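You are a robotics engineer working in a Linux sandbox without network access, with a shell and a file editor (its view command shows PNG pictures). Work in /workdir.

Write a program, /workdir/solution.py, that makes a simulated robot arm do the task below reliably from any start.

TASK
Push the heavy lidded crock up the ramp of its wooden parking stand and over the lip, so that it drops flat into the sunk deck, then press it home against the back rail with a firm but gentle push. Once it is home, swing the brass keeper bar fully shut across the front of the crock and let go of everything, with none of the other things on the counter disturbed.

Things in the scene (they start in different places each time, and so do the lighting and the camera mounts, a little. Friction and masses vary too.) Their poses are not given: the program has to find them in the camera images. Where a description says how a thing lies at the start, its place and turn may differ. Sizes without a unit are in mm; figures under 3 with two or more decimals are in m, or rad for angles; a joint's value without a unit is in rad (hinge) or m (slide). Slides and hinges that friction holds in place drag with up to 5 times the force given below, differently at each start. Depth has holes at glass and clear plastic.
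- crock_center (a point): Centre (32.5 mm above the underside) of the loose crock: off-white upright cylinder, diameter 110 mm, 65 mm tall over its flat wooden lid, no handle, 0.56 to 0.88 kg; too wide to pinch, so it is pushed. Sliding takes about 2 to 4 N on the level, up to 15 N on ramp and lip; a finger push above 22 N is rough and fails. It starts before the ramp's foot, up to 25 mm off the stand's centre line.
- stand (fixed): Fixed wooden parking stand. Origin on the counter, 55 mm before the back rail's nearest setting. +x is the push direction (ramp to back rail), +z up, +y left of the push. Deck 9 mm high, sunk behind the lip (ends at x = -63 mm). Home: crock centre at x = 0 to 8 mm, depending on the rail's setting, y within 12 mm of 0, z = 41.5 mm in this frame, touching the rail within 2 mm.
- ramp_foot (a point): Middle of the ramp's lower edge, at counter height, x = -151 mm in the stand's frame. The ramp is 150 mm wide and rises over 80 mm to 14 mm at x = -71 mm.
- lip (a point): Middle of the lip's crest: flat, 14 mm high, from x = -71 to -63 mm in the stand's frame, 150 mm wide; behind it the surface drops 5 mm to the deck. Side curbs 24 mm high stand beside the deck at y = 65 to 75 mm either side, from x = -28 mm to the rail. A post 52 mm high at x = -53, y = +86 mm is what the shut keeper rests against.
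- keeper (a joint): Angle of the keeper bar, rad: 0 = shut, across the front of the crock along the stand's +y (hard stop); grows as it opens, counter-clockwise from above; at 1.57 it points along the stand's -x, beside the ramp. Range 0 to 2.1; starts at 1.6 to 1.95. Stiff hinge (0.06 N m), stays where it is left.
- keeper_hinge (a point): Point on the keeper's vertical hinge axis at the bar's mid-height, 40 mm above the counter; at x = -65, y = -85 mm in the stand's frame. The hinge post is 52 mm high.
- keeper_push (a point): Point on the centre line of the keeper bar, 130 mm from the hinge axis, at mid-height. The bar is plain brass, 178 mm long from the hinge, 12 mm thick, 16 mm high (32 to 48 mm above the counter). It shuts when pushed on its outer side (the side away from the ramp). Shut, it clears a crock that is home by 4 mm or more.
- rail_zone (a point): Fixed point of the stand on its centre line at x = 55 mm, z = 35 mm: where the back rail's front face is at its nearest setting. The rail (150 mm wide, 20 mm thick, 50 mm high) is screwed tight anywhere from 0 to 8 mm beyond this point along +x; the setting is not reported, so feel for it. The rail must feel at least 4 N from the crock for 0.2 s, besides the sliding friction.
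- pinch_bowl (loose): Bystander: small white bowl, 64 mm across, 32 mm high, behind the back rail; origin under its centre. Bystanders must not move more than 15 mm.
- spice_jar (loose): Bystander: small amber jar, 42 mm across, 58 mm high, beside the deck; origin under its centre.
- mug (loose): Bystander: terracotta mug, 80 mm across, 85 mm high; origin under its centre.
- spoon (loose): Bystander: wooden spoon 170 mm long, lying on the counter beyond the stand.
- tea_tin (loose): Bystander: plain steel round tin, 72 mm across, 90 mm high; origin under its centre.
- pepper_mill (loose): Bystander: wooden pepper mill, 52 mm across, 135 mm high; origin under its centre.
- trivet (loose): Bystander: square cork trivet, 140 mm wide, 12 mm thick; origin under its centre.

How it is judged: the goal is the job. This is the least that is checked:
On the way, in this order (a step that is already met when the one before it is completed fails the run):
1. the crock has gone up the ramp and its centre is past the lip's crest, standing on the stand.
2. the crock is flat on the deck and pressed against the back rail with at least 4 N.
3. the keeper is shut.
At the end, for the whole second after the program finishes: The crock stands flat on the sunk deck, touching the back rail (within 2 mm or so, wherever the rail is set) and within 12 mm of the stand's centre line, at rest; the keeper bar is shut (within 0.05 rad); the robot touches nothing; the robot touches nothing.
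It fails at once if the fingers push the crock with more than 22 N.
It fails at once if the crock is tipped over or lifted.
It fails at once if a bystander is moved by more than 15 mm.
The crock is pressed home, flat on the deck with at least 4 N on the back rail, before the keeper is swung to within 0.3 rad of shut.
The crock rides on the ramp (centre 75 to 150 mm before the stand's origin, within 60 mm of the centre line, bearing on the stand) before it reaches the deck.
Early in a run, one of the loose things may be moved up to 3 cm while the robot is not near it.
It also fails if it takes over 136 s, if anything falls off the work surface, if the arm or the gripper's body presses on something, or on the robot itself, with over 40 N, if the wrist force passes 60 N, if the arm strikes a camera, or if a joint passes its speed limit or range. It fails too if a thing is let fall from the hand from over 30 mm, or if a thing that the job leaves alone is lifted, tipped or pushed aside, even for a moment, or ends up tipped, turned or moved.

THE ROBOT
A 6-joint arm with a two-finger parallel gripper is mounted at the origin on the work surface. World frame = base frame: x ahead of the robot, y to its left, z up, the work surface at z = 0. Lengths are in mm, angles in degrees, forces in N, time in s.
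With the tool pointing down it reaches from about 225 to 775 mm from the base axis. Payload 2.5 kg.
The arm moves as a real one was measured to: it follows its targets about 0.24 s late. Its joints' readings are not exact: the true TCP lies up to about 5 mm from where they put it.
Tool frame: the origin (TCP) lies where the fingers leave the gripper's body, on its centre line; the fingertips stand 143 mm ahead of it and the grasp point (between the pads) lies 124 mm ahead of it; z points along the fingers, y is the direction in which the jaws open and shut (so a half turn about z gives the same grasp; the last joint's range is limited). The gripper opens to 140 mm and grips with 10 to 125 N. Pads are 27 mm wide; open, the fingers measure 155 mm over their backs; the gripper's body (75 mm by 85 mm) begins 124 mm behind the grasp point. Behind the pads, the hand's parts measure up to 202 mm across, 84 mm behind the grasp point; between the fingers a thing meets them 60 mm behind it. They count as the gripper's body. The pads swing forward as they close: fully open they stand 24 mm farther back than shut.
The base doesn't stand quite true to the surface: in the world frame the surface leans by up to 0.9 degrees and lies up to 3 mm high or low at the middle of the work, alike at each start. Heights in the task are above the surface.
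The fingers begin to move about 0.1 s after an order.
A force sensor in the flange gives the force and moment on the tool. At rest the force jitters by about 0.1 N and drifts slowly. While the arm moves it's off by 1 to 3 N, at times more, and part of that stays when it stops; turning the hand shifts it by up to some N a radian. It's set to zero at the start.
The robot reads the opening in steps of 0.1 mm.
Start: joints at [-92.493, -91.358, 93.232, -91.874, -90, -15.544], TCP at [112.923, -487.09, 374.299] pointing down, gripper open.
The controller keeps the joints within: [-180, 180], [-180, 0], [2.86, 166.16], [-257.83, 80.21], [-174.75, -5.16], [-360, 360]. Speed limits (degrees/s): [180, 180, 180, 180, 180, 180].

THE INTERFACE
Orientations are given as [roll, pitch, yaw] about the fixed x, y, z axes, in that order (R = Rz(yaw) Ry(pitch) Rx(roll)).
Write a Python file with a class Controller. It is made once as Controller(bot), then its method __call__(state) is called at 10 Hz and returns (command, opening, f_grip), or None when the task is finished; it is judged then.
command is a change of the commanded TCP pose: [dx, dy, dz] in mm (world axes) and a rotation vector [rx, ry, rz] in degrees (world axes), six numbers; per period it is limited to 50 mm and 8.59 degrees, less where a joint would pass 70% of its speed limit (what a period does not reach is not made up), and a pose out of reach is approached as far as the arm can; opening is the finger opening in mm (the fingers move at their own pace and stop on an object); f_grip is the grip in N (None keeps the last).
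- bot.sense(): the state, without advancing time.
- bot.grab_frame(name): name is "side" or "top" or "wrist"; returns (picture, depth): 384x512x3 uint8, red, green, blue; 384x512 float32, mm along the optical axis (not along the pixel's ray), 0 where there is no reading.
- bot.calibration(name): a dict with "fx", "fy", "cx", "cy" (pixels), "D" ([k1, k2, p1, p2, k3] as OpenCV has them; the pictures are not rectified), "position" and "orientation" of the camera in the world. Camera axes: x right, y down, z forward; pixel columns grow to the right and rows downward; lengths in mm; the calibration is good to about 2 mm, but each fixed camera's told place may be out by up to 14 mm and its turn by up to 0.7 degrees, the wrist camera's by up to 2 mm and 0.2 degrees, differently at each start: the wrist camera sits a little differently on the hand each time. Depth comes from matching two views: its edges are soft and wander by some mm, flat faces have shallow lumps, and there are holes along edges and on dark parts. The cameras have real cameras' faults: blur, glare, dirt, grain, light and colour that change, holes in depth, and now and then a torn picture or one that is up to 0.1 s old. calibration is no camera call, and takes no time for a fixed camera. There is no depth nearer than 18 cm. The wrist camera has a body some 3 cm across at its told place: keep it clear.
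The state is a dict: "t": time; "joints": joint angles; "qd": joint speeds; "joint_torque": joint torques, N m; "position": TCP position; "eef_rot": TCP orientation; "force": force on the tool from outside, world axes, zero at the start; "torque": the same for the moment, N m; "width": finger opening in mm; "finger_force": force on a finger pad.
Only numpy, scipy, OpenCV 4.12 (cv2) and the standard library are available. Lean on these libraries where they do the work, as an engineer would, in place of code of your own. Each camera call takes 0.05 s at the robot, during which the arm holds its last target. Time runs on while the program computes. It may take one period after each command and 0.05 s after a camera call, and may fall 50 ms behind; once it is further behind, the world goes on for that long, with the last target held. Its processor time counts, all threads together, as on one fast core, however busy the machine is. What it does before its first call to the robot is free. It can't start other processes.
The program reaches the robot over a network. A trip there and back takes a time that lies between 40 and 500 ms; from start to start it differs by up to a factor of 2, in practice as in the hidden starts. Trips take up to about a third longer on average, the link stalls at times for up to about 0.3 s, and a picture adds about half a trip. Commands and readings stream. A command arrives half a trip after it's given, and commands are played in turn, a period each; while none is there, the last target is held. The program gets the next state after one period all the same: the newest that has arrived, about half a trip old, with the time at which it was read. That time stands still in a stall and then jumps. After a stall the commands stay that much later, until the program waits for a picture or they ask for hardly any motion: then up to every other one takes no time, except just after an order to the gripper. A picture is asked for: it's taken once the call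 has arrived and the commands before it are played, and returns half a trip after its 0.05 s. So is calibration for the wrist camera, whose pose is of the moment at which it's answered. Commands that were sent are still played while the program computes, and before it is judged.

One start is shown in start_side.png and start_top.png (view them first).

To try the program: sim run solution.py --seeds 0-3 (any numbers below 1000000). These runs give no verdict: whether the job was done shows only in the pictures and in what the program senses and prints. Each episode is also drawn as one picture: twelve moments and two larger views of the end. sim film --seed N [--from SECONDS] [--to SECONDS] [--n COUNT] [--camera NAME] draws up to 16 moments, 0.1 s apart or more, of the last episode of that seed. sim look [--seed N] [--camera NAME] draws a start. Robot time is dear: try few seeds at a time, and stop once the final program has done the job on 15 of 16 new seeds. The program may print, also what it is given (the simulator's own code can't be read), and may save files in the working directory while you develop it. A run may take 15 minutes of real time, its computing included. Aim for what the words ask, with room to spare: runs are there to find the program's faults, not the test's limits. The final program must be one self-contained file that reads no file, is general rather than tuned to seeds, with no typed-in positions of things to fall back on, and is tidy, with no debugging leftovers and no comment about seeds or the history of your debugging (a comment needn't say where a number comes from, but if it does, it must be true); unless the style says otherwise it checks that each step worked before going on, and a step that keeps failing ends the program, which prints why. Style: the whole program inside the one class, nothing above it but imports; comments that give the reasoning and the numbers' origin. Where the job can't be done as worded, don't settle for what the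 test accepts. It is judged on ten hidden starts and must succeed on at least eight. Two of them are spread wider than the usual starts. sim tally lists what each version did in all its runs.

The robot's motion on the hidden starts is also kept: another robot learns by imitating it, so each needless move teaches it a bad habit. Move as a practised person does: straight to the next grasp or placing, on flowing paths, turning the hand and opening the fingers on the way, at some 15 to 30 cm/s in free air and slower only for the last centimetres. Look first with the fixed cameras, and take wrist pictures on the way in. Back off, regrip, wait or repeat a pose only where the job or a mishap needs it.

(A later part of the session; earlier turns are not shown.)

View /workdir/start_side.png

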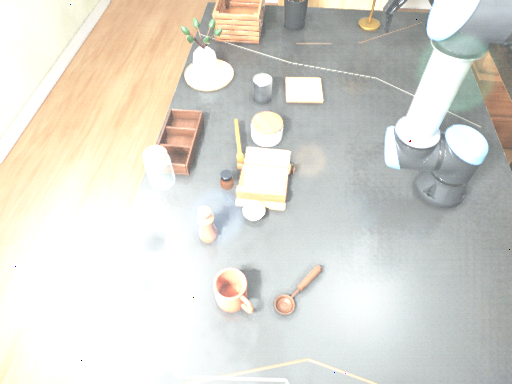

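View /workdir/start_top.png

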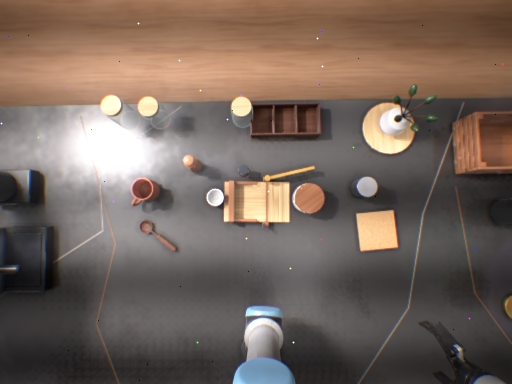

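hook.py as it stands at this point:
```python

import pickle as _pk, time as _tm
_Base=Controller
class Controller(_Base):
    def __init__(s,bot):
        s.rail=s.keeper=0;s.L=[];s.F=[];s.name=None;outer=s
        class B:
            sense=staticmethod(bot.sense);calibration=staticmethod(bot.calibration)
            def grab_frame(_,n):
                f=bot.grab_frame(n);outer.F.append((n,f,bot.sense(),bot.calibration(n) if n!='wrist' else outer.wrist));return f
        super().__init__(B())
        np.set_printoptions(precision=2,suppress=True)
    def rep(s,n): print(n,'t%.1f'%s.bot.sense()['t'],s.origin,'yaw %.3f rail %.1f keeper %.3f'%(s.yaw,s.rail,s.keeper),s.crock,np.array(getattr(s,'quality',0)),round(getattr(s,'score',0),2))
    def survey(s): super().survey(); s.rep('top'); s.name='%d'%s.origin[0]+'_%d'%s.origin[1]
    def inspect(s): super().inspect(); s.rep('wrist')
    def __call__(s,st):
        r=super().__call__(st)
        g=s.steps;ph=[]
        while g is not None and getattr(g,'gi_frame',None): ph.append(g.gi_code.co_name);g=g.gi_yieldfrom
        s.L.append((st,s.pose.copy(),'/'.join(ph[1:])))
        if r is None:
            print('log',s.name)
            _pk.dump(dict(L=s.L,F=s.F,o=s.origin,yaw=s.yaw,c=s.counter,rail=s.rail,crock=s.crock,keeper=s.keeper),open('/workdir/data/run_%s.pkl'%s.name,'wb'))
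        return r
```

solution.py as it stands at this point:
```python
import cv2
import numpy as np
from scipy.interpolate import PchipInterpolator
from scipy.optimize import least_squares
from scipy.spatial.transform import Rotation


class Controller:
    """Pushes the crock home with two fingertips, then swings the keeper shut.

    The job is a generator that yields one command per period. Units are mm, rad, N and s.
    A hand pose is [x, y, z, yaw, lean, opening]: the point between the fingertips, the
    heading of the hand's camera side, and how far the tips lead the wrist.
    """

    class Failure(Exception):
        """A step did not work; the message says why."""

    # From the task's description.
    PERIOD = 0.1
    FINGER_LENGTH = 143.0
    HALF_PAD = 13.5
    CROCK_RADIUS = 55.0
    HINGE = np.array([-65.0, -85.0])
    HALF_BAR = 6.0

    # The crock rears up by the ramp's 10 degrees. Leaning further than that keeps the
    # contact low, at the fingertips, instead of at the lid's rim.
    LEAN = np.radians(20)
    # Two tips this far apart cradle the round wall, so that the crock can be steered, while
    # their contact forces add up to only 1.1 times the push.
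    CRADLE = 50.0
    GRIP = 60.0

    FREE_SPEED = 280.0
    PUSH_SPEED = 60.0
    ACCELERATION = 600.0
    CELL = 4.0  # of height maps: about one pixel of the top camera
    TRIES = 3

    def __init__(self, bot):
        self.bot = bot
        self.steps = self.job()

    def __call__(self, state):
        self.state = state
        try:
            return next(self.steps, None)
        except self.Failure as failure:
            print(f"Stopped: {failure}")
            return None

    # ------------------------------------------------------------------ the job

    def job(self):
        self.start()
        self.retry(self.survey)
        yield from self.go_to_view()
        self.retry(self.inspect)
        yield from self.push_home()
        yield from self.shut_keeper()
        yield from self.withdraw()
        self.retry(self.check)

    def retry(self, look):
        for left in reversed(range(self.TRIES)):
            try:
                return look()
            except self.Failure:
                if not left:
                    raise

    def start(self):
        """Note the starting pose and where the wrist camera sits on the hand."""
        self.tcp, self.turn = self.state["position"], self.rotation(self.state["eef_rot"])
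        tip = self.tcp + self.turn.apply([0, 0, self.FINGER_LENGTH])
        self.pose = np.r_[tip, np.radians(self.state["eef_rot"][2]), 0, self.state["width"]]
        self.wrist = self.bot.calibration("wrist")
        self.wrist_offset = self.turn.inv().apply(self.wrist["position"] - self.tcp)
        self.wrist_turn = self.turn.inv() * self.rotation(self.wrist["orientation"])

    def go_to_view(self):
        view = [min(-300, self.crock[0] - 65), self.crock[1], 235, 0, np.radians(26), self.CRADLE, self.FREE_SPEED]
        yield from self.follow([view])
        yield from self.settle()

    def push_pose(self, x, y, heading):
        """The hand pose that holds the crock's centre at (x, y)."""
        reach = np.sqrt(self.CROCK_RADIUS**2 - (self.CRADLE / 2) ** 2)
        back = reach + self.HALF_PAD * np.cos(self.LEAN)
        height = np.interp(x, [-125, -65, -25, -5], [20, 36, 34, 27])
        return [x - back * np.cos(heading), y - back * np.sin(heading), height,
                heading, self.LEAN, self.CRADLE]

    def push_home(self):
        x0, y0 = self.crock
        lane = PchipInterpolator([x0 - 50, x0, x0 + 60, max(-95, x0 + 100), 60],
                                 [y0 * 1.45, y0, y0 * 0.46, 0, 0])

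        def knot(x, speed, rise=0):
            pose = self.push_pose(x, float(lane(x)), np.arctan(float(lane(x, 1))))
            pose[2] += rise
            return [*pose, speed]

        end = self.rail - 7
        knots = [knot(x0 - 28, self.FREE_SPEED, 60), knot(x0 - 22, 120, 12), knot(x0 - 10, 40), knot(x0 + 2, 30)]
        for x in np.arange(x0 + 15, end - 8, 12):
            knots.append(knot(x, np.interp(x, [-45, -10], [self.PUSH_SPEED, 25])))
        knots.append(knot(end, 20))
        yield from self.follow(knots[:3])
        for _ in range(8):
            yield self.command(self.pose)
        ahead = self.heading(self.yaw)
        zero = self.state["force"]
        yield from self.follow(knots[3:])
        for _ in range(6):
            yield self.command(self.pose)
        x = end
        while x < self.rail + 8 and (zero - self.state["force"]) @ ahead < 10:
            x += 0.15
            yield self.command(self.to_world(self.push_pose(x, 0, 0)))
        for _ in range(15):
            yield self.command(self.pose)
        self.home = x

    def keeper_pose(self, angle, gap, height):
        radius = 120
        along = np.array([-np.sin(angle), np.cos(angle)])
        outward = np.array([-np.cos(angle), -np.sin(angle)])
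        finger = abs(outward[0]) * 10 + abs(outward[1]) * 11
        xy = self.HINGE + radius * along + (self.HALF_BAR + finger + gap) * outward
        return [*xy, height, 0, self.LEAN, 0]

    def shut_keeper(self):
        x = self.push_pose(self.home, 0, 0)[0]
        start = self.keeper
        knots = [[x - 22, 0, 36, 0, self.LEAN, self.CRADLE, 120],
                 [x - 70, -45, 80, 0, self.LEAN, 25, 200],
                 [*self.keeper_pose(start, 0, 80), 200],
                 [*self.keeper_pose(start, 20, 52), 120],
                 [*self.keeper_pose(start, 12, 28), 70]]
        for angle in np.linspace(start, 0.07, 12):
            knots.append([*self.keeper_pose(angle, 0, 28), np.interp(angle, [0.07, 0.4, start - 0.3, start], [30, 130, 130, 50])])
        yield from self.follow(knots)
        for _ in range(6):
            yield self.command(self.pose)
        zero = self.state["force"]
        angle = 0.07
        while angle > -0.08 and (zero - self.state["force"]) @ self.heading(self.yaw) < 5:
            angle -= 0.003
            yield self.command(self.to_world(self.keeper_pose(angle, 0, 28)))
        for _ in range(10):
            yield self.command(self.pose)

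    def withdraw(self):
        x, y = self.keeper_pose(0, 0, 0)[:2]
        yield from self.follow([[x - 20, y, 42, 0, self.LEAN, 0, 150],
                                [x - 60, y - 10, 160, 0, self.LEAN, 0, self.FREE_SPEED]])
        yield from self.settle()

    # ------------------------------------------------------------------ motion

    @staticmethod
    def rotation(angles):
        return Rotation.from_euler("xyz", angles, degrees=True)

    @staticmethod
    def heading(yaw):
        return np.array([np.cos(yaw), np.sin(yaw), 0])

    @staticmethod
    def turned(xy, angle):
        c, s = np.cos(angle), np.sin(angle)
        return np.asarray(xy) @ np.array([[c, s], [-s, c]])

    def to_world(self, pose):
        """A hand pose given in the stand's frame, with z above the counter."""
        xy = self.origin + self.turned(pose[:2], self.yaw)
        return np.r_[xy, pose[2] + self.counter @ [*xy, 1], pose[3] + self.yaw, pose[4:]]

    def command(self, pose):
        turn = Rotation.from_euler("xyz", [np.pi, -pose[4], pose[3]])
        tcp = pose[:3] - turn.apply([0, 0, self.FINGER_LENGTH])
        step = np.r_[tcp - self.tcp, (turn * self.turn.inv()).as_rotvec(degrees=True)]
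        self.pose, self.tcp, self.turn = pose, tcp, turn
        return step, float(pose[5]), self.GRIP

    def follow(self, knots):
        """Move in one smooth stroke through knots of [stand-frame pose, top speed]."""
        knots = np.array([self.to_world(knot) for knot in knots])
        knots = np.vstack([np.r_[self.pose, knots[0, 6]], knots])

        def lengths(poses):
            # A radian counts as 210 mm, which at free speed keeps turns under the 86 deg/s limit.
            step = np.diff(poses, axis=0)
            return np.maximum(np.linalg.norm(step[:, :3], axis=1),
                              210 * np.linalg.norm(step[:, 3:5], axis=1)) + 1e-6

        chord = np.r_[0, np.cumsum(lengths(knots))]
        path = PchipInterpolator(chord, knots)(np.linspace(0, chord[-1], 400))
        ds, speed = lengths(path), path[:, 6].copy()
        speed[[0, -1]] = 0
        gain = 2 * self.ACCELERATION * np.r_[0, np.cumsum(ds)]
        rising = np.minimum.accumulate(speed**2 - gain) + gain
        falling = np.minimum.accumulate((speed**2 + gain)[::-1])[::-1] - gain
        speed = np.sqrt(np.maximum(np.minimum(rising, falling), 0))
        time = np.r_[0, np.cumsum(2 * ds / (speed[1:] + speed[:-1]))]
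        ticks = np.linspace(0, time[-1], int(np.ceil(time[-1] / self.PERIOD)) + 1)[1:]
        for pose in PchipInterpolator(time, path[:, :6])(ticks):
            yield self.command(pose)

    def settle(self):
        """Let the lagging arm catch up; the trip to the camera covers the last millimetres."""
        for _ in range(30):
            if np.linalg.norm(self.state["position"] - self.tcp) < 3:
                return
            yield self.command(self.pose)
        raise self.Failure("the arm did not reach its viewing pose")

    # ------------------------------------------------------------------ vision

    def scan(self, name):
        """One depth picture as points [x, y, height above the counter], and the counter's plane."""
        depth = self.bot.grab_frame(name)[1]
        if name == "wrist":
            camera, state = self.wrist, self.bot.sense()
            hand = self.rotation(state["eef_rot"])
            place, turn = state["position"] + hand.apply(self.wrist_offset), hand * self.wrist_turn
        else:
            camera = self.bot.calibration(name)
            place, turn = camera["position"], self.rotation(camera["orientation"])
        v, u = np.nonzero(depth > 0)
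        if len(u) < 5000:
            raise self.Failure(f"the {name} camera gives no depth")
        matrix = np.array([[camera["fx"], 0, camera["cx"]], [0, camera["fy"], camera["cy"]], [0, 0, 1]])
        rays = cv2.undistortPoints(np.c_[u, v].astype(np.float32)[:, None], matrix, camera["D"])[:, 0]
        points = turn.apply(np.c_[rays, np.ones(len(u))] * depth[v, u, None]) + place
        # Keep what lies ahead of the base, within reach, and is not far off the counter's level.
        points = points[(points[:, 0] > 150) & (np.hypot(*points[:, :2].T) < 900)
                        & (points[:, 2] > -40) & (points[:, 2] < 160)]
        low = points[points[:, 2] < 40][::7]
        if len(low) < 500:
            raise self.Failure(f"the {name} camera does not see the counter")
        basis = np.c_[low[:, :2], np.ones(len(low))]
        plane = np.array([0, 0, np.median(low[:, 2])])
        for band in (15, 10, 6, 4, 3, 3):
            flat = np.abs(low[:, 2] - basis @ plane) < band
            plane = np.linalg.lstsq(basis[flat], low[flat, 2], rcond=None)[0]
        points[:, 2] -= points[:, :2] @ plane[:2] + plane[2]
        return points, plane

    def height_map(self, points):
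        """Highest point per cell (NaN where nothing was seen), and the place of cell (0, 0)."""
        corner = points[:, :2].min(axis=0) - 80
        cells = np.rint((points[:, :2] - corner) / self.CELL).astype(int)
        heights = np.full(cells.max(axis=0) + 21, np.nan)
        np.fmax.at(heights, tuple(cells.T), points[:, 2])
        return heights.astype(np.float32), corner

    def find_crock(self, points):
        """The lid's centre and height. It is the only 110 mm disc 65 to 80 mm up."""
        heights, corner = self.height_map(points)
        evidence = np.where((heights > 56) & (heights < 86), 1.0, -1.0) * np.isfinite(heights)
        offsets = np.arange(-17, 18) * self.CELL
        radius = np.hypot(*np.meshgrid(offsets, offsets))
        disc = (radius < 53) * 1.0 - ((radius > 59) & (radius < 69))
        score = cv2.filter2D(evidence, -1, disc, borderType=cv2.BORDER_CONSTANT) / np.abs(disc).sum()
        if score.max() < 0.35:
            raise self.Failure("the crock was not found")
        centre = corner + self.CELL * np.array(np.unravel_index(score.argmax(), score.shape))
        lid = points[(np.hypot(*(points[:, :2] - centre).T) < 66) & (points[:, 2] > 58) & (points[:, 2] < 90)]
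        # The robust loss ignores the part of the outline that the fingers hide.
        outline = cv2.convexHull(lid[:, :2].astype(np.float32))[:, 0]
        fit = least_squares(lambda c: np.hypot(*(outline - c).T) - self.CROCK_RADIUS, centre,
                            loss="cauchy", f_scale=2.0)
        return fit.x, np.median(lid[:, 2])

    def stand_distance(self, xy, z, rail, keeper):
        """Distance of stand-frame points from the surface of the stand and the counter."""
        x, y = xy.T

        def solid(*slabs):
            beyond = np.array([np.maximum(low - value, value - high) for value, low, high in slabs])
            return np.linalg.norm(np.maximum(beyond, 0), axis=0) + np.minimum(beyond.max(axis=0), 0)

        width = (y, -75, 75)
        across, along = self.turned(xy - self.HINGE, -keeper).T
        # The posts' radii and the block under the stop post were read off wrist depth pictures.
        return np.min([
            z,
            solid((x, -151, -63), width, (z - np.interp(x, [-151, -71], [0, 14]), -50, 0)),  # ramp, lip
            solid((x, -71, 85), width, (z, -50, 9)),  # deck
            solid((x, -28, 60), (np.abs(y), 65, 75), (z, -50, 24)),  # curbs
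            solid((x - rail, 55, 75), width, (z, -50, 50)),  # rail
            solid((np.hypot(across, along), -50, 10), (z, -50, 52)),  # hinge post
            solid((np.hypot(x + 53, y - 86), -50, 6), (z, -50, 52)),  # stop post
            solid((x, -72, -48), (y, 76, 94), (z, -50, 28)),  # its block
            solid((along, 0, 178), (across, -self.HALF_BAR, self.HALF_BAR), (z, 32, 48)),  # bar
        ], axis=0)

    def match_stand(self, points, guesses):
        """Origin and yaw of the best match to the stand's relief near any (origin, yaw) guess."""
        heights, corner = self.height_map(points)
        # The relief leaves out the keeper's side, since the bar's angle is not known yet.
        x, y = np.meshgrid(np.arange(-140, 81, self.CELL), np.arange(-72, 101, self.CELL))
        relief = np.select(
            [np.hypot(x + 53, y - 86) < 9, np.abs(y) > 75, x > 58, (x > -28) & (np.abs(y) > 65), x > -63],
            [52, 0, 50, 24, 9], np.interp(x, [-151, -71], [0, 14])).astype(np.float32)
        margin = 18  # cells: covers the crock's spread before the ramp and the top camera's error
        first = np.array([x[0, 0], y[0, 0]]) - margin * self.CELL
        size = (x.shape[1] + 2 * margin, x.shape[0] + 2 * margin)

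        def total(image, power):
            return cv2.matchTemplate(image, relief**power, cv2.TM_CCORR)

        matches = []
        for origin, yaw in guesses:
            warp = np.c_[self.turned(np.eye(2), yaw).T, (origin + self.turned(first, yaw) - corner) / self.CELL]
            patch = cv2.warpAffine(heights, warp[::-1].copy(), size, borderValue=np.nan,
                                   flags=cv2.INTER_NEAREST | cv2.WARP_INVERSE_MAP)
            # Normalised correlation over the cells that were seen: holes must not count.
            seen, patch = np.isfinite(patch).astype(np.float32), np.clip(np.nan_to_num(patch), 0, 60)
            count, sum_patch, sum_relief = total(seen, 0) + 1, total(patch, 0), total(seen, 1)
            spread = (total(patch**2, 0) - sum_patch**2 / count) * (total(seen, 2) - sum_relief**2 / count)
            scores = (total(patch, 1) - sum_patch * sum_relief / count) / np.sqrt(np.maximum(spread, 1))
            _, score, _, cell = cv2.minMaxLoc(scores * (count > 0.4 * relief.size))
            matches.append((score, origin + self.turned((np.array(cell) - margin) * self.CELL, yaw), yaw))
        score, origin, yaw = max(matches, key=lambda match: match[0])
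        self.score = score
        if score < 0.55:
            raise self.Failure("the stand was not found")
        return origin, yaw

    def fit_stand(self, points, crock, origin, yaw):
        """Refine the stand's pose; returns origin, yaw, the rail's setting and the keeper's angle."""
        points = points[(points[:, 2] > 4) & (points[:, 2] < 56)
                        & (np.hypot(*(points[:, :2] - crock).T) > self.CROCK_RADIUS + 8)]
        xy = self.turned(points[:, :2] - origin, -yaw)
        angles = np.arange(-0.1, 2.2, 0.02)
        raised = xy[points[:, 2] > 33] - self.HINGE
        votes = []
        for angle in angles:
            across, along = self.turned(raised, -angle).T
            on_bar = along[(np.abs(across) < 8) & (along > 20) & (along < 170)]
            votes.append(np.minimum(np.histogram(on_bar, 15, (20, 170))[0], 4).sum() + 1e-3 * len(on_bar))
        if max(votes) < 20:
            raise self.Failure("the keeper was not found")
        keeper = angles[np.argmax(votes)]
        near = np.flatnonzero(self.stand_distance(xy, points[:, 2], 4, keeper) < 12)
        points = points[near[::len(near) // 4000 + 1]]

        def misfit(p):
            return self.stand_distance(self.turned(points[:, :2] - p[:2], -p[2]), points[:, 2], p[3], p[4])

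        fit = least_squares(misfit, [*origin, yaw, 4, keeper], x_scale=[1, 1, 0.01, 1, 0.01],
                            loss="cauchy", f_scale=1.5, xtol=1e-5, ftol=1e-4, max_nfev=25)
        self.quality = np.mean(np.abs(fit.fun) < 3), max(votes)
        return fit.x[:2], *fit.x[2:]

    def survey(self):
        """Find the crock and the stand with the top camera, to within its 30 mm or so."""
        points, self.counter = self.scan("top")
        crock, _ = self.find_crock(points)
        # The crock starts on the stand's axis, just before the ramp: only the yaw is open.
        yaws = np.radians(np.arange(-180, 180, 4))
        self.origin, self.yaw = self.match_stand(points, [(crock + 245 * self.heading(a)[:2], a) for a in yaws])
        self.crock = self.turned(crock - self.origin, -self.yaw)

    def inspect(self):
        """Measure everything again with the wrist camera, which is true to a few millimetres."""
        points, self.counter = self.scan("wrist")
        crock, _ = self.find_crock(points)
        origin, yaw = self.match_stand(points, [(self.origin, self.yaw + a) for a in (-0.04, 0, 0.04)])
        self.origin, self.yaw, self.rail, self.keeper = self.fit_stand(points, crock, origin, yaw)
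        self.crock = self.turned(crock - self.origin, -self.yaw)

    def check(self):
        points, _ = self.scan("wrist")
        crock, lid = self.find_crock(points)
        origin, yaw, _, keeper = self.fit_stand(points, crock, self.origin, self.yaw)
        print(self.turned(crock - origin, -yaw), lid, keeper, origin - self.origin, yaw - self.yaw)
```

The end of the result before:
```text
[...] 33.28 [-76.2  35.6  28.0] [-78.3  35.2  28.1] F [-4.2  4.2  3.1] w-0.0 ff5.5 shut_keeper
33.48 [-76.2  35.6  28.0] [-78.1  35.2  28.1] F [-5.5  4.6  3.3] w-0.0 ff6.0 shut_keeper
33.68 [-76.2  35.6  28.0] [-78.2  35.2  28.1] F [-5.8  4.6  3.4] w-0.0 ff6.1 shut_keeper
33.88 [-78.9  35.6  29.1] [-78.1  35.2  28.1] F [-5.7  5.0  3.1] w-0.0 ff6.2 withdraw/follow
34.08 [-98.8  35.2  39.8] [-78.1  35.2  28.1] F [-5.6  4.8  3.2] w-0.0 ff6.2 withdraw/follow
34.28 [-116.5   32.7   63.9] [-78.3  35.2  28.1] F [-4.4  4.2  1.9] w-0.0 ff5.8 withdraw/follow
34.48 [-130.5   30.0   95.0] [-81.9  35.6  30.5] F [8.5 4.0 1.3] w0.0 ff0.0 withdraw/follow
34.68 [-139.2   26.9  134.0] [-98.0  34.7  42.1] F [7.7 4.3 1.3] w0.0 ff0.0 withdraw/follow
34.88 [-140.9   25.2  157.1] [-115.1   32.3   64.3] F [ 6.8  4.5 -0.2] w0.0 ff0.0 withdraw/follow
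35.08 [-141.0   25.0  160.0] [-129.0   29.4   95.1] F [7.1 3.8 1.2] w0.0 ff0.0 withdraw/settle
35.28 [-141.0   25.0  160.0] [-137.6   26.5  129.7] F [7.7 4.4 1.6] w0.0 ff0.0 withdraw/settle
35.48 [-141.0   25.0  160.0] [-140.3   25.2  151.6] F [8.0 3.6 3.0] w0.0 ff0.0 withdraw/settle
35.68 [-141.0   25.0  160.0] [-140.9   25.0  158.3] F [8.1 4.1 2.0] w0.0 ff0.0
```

```bash
cd /workdir; python3 - <<'E'
s=open('solution.py').read()
a=s.index("    # From the task's description."); b=s.index("    # ------------------------------------------------------------------ motion")
s=s[:a]+'''    # From the task's description. The stand's other dimensions are in stand_distance.
    PERIOD = 0.1
    FINGER_LENGTH = 143.0
    CROCK_RADIUS = 55.0
    HINGE = np.array([-65.0, -85.0])
    HALF_BAR = 6.0

    # The crock rears up by the ramp's 10 degrees. Leaning further than that keeps the
    # contact low, at the fingertips, instead of at the lid's rim.
    LEAN = np.radians(20)
    # Two tips this far apart cradle the round wall, so that the crock can be steered, while
    # their contact forces add up to little more than the push.
    CRADLE = 50.0
    GRIP = 60.0
    # Measured at contact: from between the tips to the cradled crock's centre, and from the
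    # middle of the shut fingers to where they meet the bar, ahead and sideways.
    CRADLE_REACH = 56.0
    FINGER_AHEAD, FINGER_ASIDE = 7.5, 13.0

    # Measured against the rail: arm and fingers give about 4.3 N per mm of command, and a
    # command shows in the force reading about 7 periods later.
    STIFFNESS = 4.3
    DELAY = 7
    # On top of 2 to 4 N of sliding friction: twice the 4 N asked for, about half the rough 22 N.
    PRESS = 9.0
    JAM = 18.0  # above the 15 N that ramp and lip may take

    FREE_SPEED = 280.0
    PUSH_SPEED = 80.0
    ACCELERATION = 600.0
    CELL = 4.0  # of height maps: about one pixel of the top camera
    TRIES = 3

    def __init__(self, bot):
        self.bot = bot
        self.forces = deque(maxlen=8)
        self.steps = self.job()

    def __call__(self, state):
        self.state = state
        self.forces.append(state["force"])
        try:
            return next(self.steps, None)
        except self.Failure as failure:
            print(f"Stopped: {failure}.")
            return None

    # ------------------------------------------------------------------ the job

    def job(self):
        self.start()
        self.look(self.survey)
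        yield from self.attempt(self.park_crock)
        yield from self.attempt(self.shut_keeper)
        # The picture that confirmed the keeper shows the crock too: its lid is 74 mm up on the deck.
        if abs(self.crock[0] - self.rail) > 5 or abs(self.crock[1]) > 12 or abs(self.lid - 74) > 2.5:
            raise self.Failure("the keeper is shut, but the crock is not flat against the rail")
        print("Done: the crock is home and the keeper is shut.")

    def attempt(self, step):
        """Run a step; after a mishap get the hand clear and, a few times, run it again."""
        for left in reversed(range(self.TRIES)):
            try:
                return (yield from step())
            except self.Failure as failure:
                yield from self.withdraw()
                if not left:
                    raise
                print(f"Trying again: {failure}.")

    def look(self, measure):
        """A torn picture or a burst of holes is cured by taking another."""
        for left in reversed(range(self.TRIES)):
            try:
                return measure()
            except self.Failure:
                if not left:
                    raise

    def start(self):
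        """Note the starting pose and where the wrist camera sits on the hand."""
        self.tcp, self.turn = self.state["position"], self.rotation(self.state["eef_rot"])
        tip = self.tcp + self.turn.apply([0, 0, self.FINGER_LENGTH])
        self.pose = np.r_[tip, np.radians(self.state["eef_rot"][2]), 0, self.state["width"]]
        self.wrist = self.bot.calibration("wrist")
        self.wrist_offset = self.turn.inv().apply(self.wrist["position"] - self.tcp)
        self.wrist_turn = self.turn.inv() * self.rotation(self.wrist["orientation"])

    def park_crock(self):
        """Look on the way in, push the crock up the ramp and press it against the rail."""
        # Right above where the push begins, and above the tallest bystander (135 mm). Leaning
        # further brings the rail into the picture; the open fingers leave the lid in view.
        x, y = self.crock
        yield from self.follow([[x - 80, y, 225, 0, np.radians(29), 140, self.FREE_SPEED]])
        yield from self.settle()
        self.look(self.inspect)
        if self.keeper < 1.4:
            raise self.Failure("the keeper is in the crock's way")

        # Turning the hand shifts the force reading, so it is zeroed here.
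        unloaded = self.push_force()
        # The stroke ends short of the rail by more than the camera's error; the rest is felt.
        end = self.rail - 4.5
        for command in self.follow(self.push_stroke(end)):
            yield command
            if self.push_force() - unloaded > self.JAM:
                raise self.Failure("the crock jammed")
        yield from self.press("the back rail", travel=16 - end)

    def push_stroke(self, end):
        """Knots that come down behind the crock and steer its centre to (end, 0)."""
        x0, y0 = self.crock
        # A parabola that joins the centre line before the curbs, which begin at x = -28.
        run = max(-40 - x0, 100)

        def knot(x, speed, rise=0):
            left = np.clip(1 - (x - x0) / run, 0, 1)
            heading = np.arctan(-2 * y0 * left / run)
            y = y0 * left**2 + min(x - x0, 0) * np.tan(heading)
            # The tips follow the crock's rear, which rises as it tips over the lip and then sinks
            # to the deck. They neither slip under it nor hold it up, and pass 8 mm over the lip.
            height = np.interp(max(x, x0), [-125, -65, -25, -5], [20, 36, 34, 27])
            tip = [x, y] - self.CRADLE_REACH * self.heading(heading)[:2]
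            return [*tip, height + rise, heading, self.LEAN, self.CRADLE, speed]

        first = min(x0, end)
        knots = [knot(first - 24, self.FREE_SPEED, 70), knot(first - 20, 130, 14), knot(first - 8, 45)]
        for x in np.arange(first + 2, end - 6, 12):
            knots.append(knot(x, min(np.interp(x - first, [2, 26], [40, self.PUSH_SPEED]),
                                     np.interp(x, [-50, -10], [self.PUSH_SPEED, 30]))))
        return knots + [knot(end, 15)]

    def shut_keeper(self):
        """Hop over the bar, sweep it round to its stop, and check from above."""
        radius, start = self.choose_radius(), self.keeper
        # The tips pass 24 mm up at their lowest corner: over the lip (14), below the bar (32 to 48).
        height = 28

        def knot(angle, gap, z, speed):
            return [*self.beside_keeper(radius, angle, gap), z, 0, self.LEAN, 0, speed]

        x, y, z = self.to_stand(self.pose)[:3]
        knots = []
        if z < 60:
            # Back away from the crock before rising, and be above the bar before crossing it.
            knots = [[x - 22, y, z + 9, 0, self.LEAN, self.CRADLE, 130],
                     [x - 70, y - 40, 78, 0, self.LEAN, self.CRADLE / 2, 220],
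                     knot(start, -5, 80, 200)]
        knots += [knot(start, 18, 54, 130), knot(start, 10, height, 70)]
        # The sweep eases into the bar, and ends 2 mm short of the stop.
        last = 2 / radius
        for angle in np.linspace(max(start - 0.05, 2 * last), last, 12):
            speed = min(np.interp(start - angle, [0.05, 0.35], [60, 150]), np.interp(angle, [0, 0.4], [25, 150]))
            knots.append(knot(angle, 0, height, speed))
        yield from self.follow(knots)
        yield from self.press("the keeper's stop", travel=12)
        yield from self.withdraw()
        yield from self.settle()
        self.look(self.inspect)
        if self.keeper > 0.035:
            raise self.Failure(f"the keeper is still {self.keeper:.2f} rad open")

    def beside_keeper(self, radius, angle, gap):
        """Where the shut fingers stand, a gap away from the bar's outer side."""
        finger = abs(np.cos(angle)) * self.FINGER_AHEAD + abs(np.sin(angle)) * self.FINGER_ASIDE
        return self.HINGE + self.turned([-(self.HALF_BAR + finger + gap), radius], angle)

    def choose_radius(self):
        """How far from the hinge to push: about 120 mm, unless something stands close by there."""
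        xy, z = self.turned(self.seen[:, :2] - self.origin, -self.yaw), self.seen[:, 2]
        outside = (self.turned(xy - self.HINGE, -self.keeper)[:, 0] < -30) & (z > 20)
        xy, z = xy[outside], z[outside]
        # The hand leans back and widens from the shut tips to its knuckles.
        xy[:, 0] += (z - 28) * np.tan(self.LEAN)
        half_width = np.interp(z, [55, 120], [15, 65])

        def room(radius):
            gaps = np.hypot(*(xy - self.beside_keeper(radius, self.keeper, 18)).T) - half_width
            return np.sort(np.r_[gaps, [15] * 6])[5]  # 15 mm is ample; a few stray points are noise

        return max((120, 100, 135, 80), key=room)

    def withdraw(self):
        """Back away from whatever the tips touch and rise to where the stand is in view."""
        x, y, z, *rest = self.to_stand(self.pose)
        if z < 60:
            yield from self.follow([[x - 20, y, z + 14, *rest, 150], [x - 60, y, 160, *rest, self.FREE_SPEED]])

'''+s[b:]

s=s.replace('''    def command(self, pose):
''','''    def to_stand(self, pose):
        xy = self.turned(pose[:2] - self.origin, -self.yaw)
        return np.r_[xy, pose[2] - self.counter @ [*pose[:2], 1], pose[3] - self.yaw, pose[4:]]

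    def command(self, pose):
        """The command that takes the hand from its last target to a pose in the world."""
''')
s=s.replace('''    def settle(self):''','''    def push_force(self, samples=1):
        """The force against the push direction, offset by the sensor's drift."""
        return -np.median(list(self.forces)[-samples:], axis=0) @ self.heading(self.yaw)

    def press(self, what, travel):
        """Creep along the stand's +x until the force has stayed PRESS above the sliding drag."""
        drag = self.push_force(self.forces.maxlen)
        unfelt = deque(maxlen=self.DELAY)
        held, read_at = 0, None
        for _ in range(150):
            step = 0
            if self.state["t"] != read_at:  # while the link stalls, the hand waits
                read_at = self.state["t"]
                missing = self.PRESS - (self.push_force() - drag)
                held = held + 1 if missing < 1.5 else 0
                if held == 3:
                    return
                # Steps not felt yet count as if they had met the stop, so the force cannot run away.
                step = np.clip(missing / self.STIFFNESS - sum(unfelt), 0, 0.27)
                unfelt.append(step)
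            travel -= step
            if travel < 0:
                break
            yield self.command(self.pose + np.r_[step * self.heading(self.yaw), 0, 0, 0])
        raise self.Failure(f"{what} was not felt")

    def settle(self):''')
s=s.replace("import cv2\n","from collections import deque\n\nimport cv2\n",1)
s=s.replace("        self.score = score\n","")
s=s.replace('''        self.quality = np.mean(np.abs(fit.fun) < 3), max(votes)
        return fit.x[:2], *fit.x[2:]
''','''        if np.mean(np.abs(fit.fun) < 3) < 0.45:
            raise self.Failure("the stand's shape does not fit the picture")
        origin, (yaw, rail, keeper) = fit.x[:2], fit.x[2:]
        # A rail that is out of view is felt for from its nearest setting.
        xy = self.turned(points[:, :2] - origin, -yaw)
        on_rail = (np.abs(xy[:, 0] - 65 - rail) < 14) & (np.abs(xy[:, 1]) < 62) & (points[:, 2] > 16)
        return origin, yaw, np.clip(rail, 0, 8) if on_rail.sum() > 25 else 0.0, keeper
''')
a=s.index("    def inspect")
s=s[:a]+'''    def inspect(self):
        """Measure everything with the wrist camera, which is true to a few millimetres."""
        points, counter = self.scan("wrist")
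        crock, lid = self.find_crock(points)
        # The crock may stand on the stand, and must not be taken for part of it.
        points = points[np.hypot(*(points[:, :2] - crock).T) > self.CROCK_RADIUS + 8]
        guess = self.match_stand(points, [(self.origin, self.yaw + a) for a in (-0.04, 0, 0.04)])
        self.origin, self.yaw, self.rail, self.keeper = self.fit_stand(points, *guess)
        self.crock = self.turned(crock - self.origin, -self.yaw)
        self.seen, self.counter, self.lid = points, counter, lid
'''
s=s.replace("def fit_stand(self, points, crock, origin, yaw)","def fit_stand(self, points, origin, yaw)").replace('''(points[:, 2] < 56)
                        & (np.hypot(*(points[:, :2] - crock).T) > self.CROCK_RADIUS + 8)]''','''(points[:, 2] < 56)]''')
open('solution.py','w').write(s)
h=open('hook.py').read()
h=h.replace(",np.array(getattr(s,'quality',0)),round(getattr(s,'score',0),2))",",'lid %.1f'%getattr(s,'lid',0))")
h=h.replace("    def __call__","""    def press(s,what,travel):
        t=s.state['t'];d=s.push_force(8);x0=s.to_stand(s.pose)[0]
        yield from super().press(what,travel)
        s.pr=(what,d,s.push_force(),s.state['t'],len(s.L))
        print(' press',what,'%.1fs'%(s.state['t']-t),'creep %.1f'%(s.to_stand(s.pose)[0]-x0),'ff %.1f'%s.state['finger_force'])
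    def choose_radius(s): r=super().choose_radius(); print(' radius',r); return r
    def __call__""")
h=h.replace("        if r is None:","""        if getattr(s,'pr',None) and len(s.L)==s.pr[4]+12:
            f=np.array([-l[0]['force']@s.heading(s.yaw) for l in s.L[-16:]]);free=np.median(f[-3:])
            print('   drag %.1f peak %.1f'%(s.pr[1]-free,f.max()-free))
        if r is None:
            s.bot.grab_frame('top')""")
open('hook.py','w').write(h)
E
cat solution.py hook.py > dev.py; sim run dev.py --seeds 0-3
```

```text
seed 0: ran (25.1 s, 0.49 s of it while the program computed)
  peaks (forces smoothed over 0.04 s; joint_speed as a share of its limit): {'wrist_N': 11.57, 'joint_speed': 0.36}
  printed:
    top t1.0 [493.44 130.69] yaw 1.326 rail 0.0 keeper 0.000 [-221.   24.] lid 0.0
    wrist t4.9 [487.67 126.4 ] yaw 1.330 rail 4.0 keeper 1.924 [-218.96   21.75] lid 64.9
     press the back rail 3.9s creep 7.9 ff 5.1
     radius 120
       drag 2.4 peak 10.7
     press the keeper's stop 2.5s creep 4.2 ff 3.5
       drag 1.0 peak 10.2
    wrist t23.1 [489.01 126.59] yaw 1.323 rail 4.8 keeper -0.003 [ 4.59 -0.21] lid 74.0
    Done: the crock is home and the keeper is shut.
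    log 493_130
seed 1: ran (24.86 s, 0.48 s of it while the program computed)
  peaks (forces smoothed over 0.04 s; joint_speed as a share of its limit): {'wrist_N': 13.05, 'joint_speed': 0.29}
  printed:
    top t0.9 [545.85 259.23] yaw 1.745 rail 0.0 keeper 0.000 [-241.  -24.] lid 0.0
    wrist t5.0 [560.33 241.42] yaw 1.788 rail 4.4 keeper 1.613 [-244.11   -4.69] lid 65.0
     press the back rail 4.2s creep 7.0 ff 5.6
     radius 120
       drag 3.7 peak 12.5
     press the keeper's stop 2.2s creep 3.1 ff 3.3
       drag 0.7 peak 9.5
    wrist t22.9 [560.33 241.4 ] yaw 1.788 rail 4.6 keeper -0.003 [5.22 0.41] lid 73.9
    Done: the crock is home and the keeper is shut.
    log 545_259
seed 2: ran (26.66 s, 0.47 s of it while the program computed)
  peaks (forces smoothed over 0.04 s; joint_speed as a share of its limit): {'wrist_N': 11.99, 'joint_speed': 0.32}
  printed:
    top t1.1 [599.17 100.44] yaw 1.396 rail 0.0 keeper 0.000 [-229.   24.] lid 0.0
    wrist t5.1 [590.4   95.75] yaw 1.354 rail 1.7 keeper 1.841 [-228.27    8.61] lid 64.7
     press the back rail 4.8s creep 9.5 ff 4.9
     radius 120
       drag 2.7 peak 11.4
     press the keeper's stop 2.8s creep 4.8 ff 4.3
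       drag -0.5 peak 10.8
    wrist t24.5 [590.65  97.47] yaw 1.357 rail 1.6 keeper -0.001 [ 2.  -2.7] lid 73.6
    Done: the crock is home and the keeper is shut.
    log 599_100
seed 3: ran (25.37 s, 0.47 s of it while the program computed)
  peaks (forces smoothed over 0.04 s; joint_speed as a share of its limit): {'wrist_N': 13.23, 'joint_speed': 0.35}
  printed:
    top t0.9 [421.54 180.65] yaw 1.606 rail 0.0 keeper 0.000 [-257.   -4.] lid 0.0
    wrist t4.9 [425.44 184.74] yaw 1.609 rail 6.0 keeper 1.636 [-254.1    -3.69] lid 64.7
     press the back rail 4.5s creep 8.4 ff 5.6
     radius 120
       drag 2.5 peak 12.2
     press the keeper's stop 2.3s creep 4.0 ff 3.7
       drag 0.8 peak 9.5
    wrist t23.4 [425.85 186.71] yaw 1.604 rail 5.5 keeper -0.005 [6.52 0.06] lid 73.7
    Done: the crock is home and the keeper is shut.
    log 421_180
seed 0 drawn, picture: /workdir/pics/film_18_0.png
seed 1 drawn, picture: /workdir/pics/film_18_1.png
seed 2 drawn, picture: /workdir/pics/film_18_2.png
seed 3 drawn, picture: /workdir/pics/film_18_3.png
4 run
```

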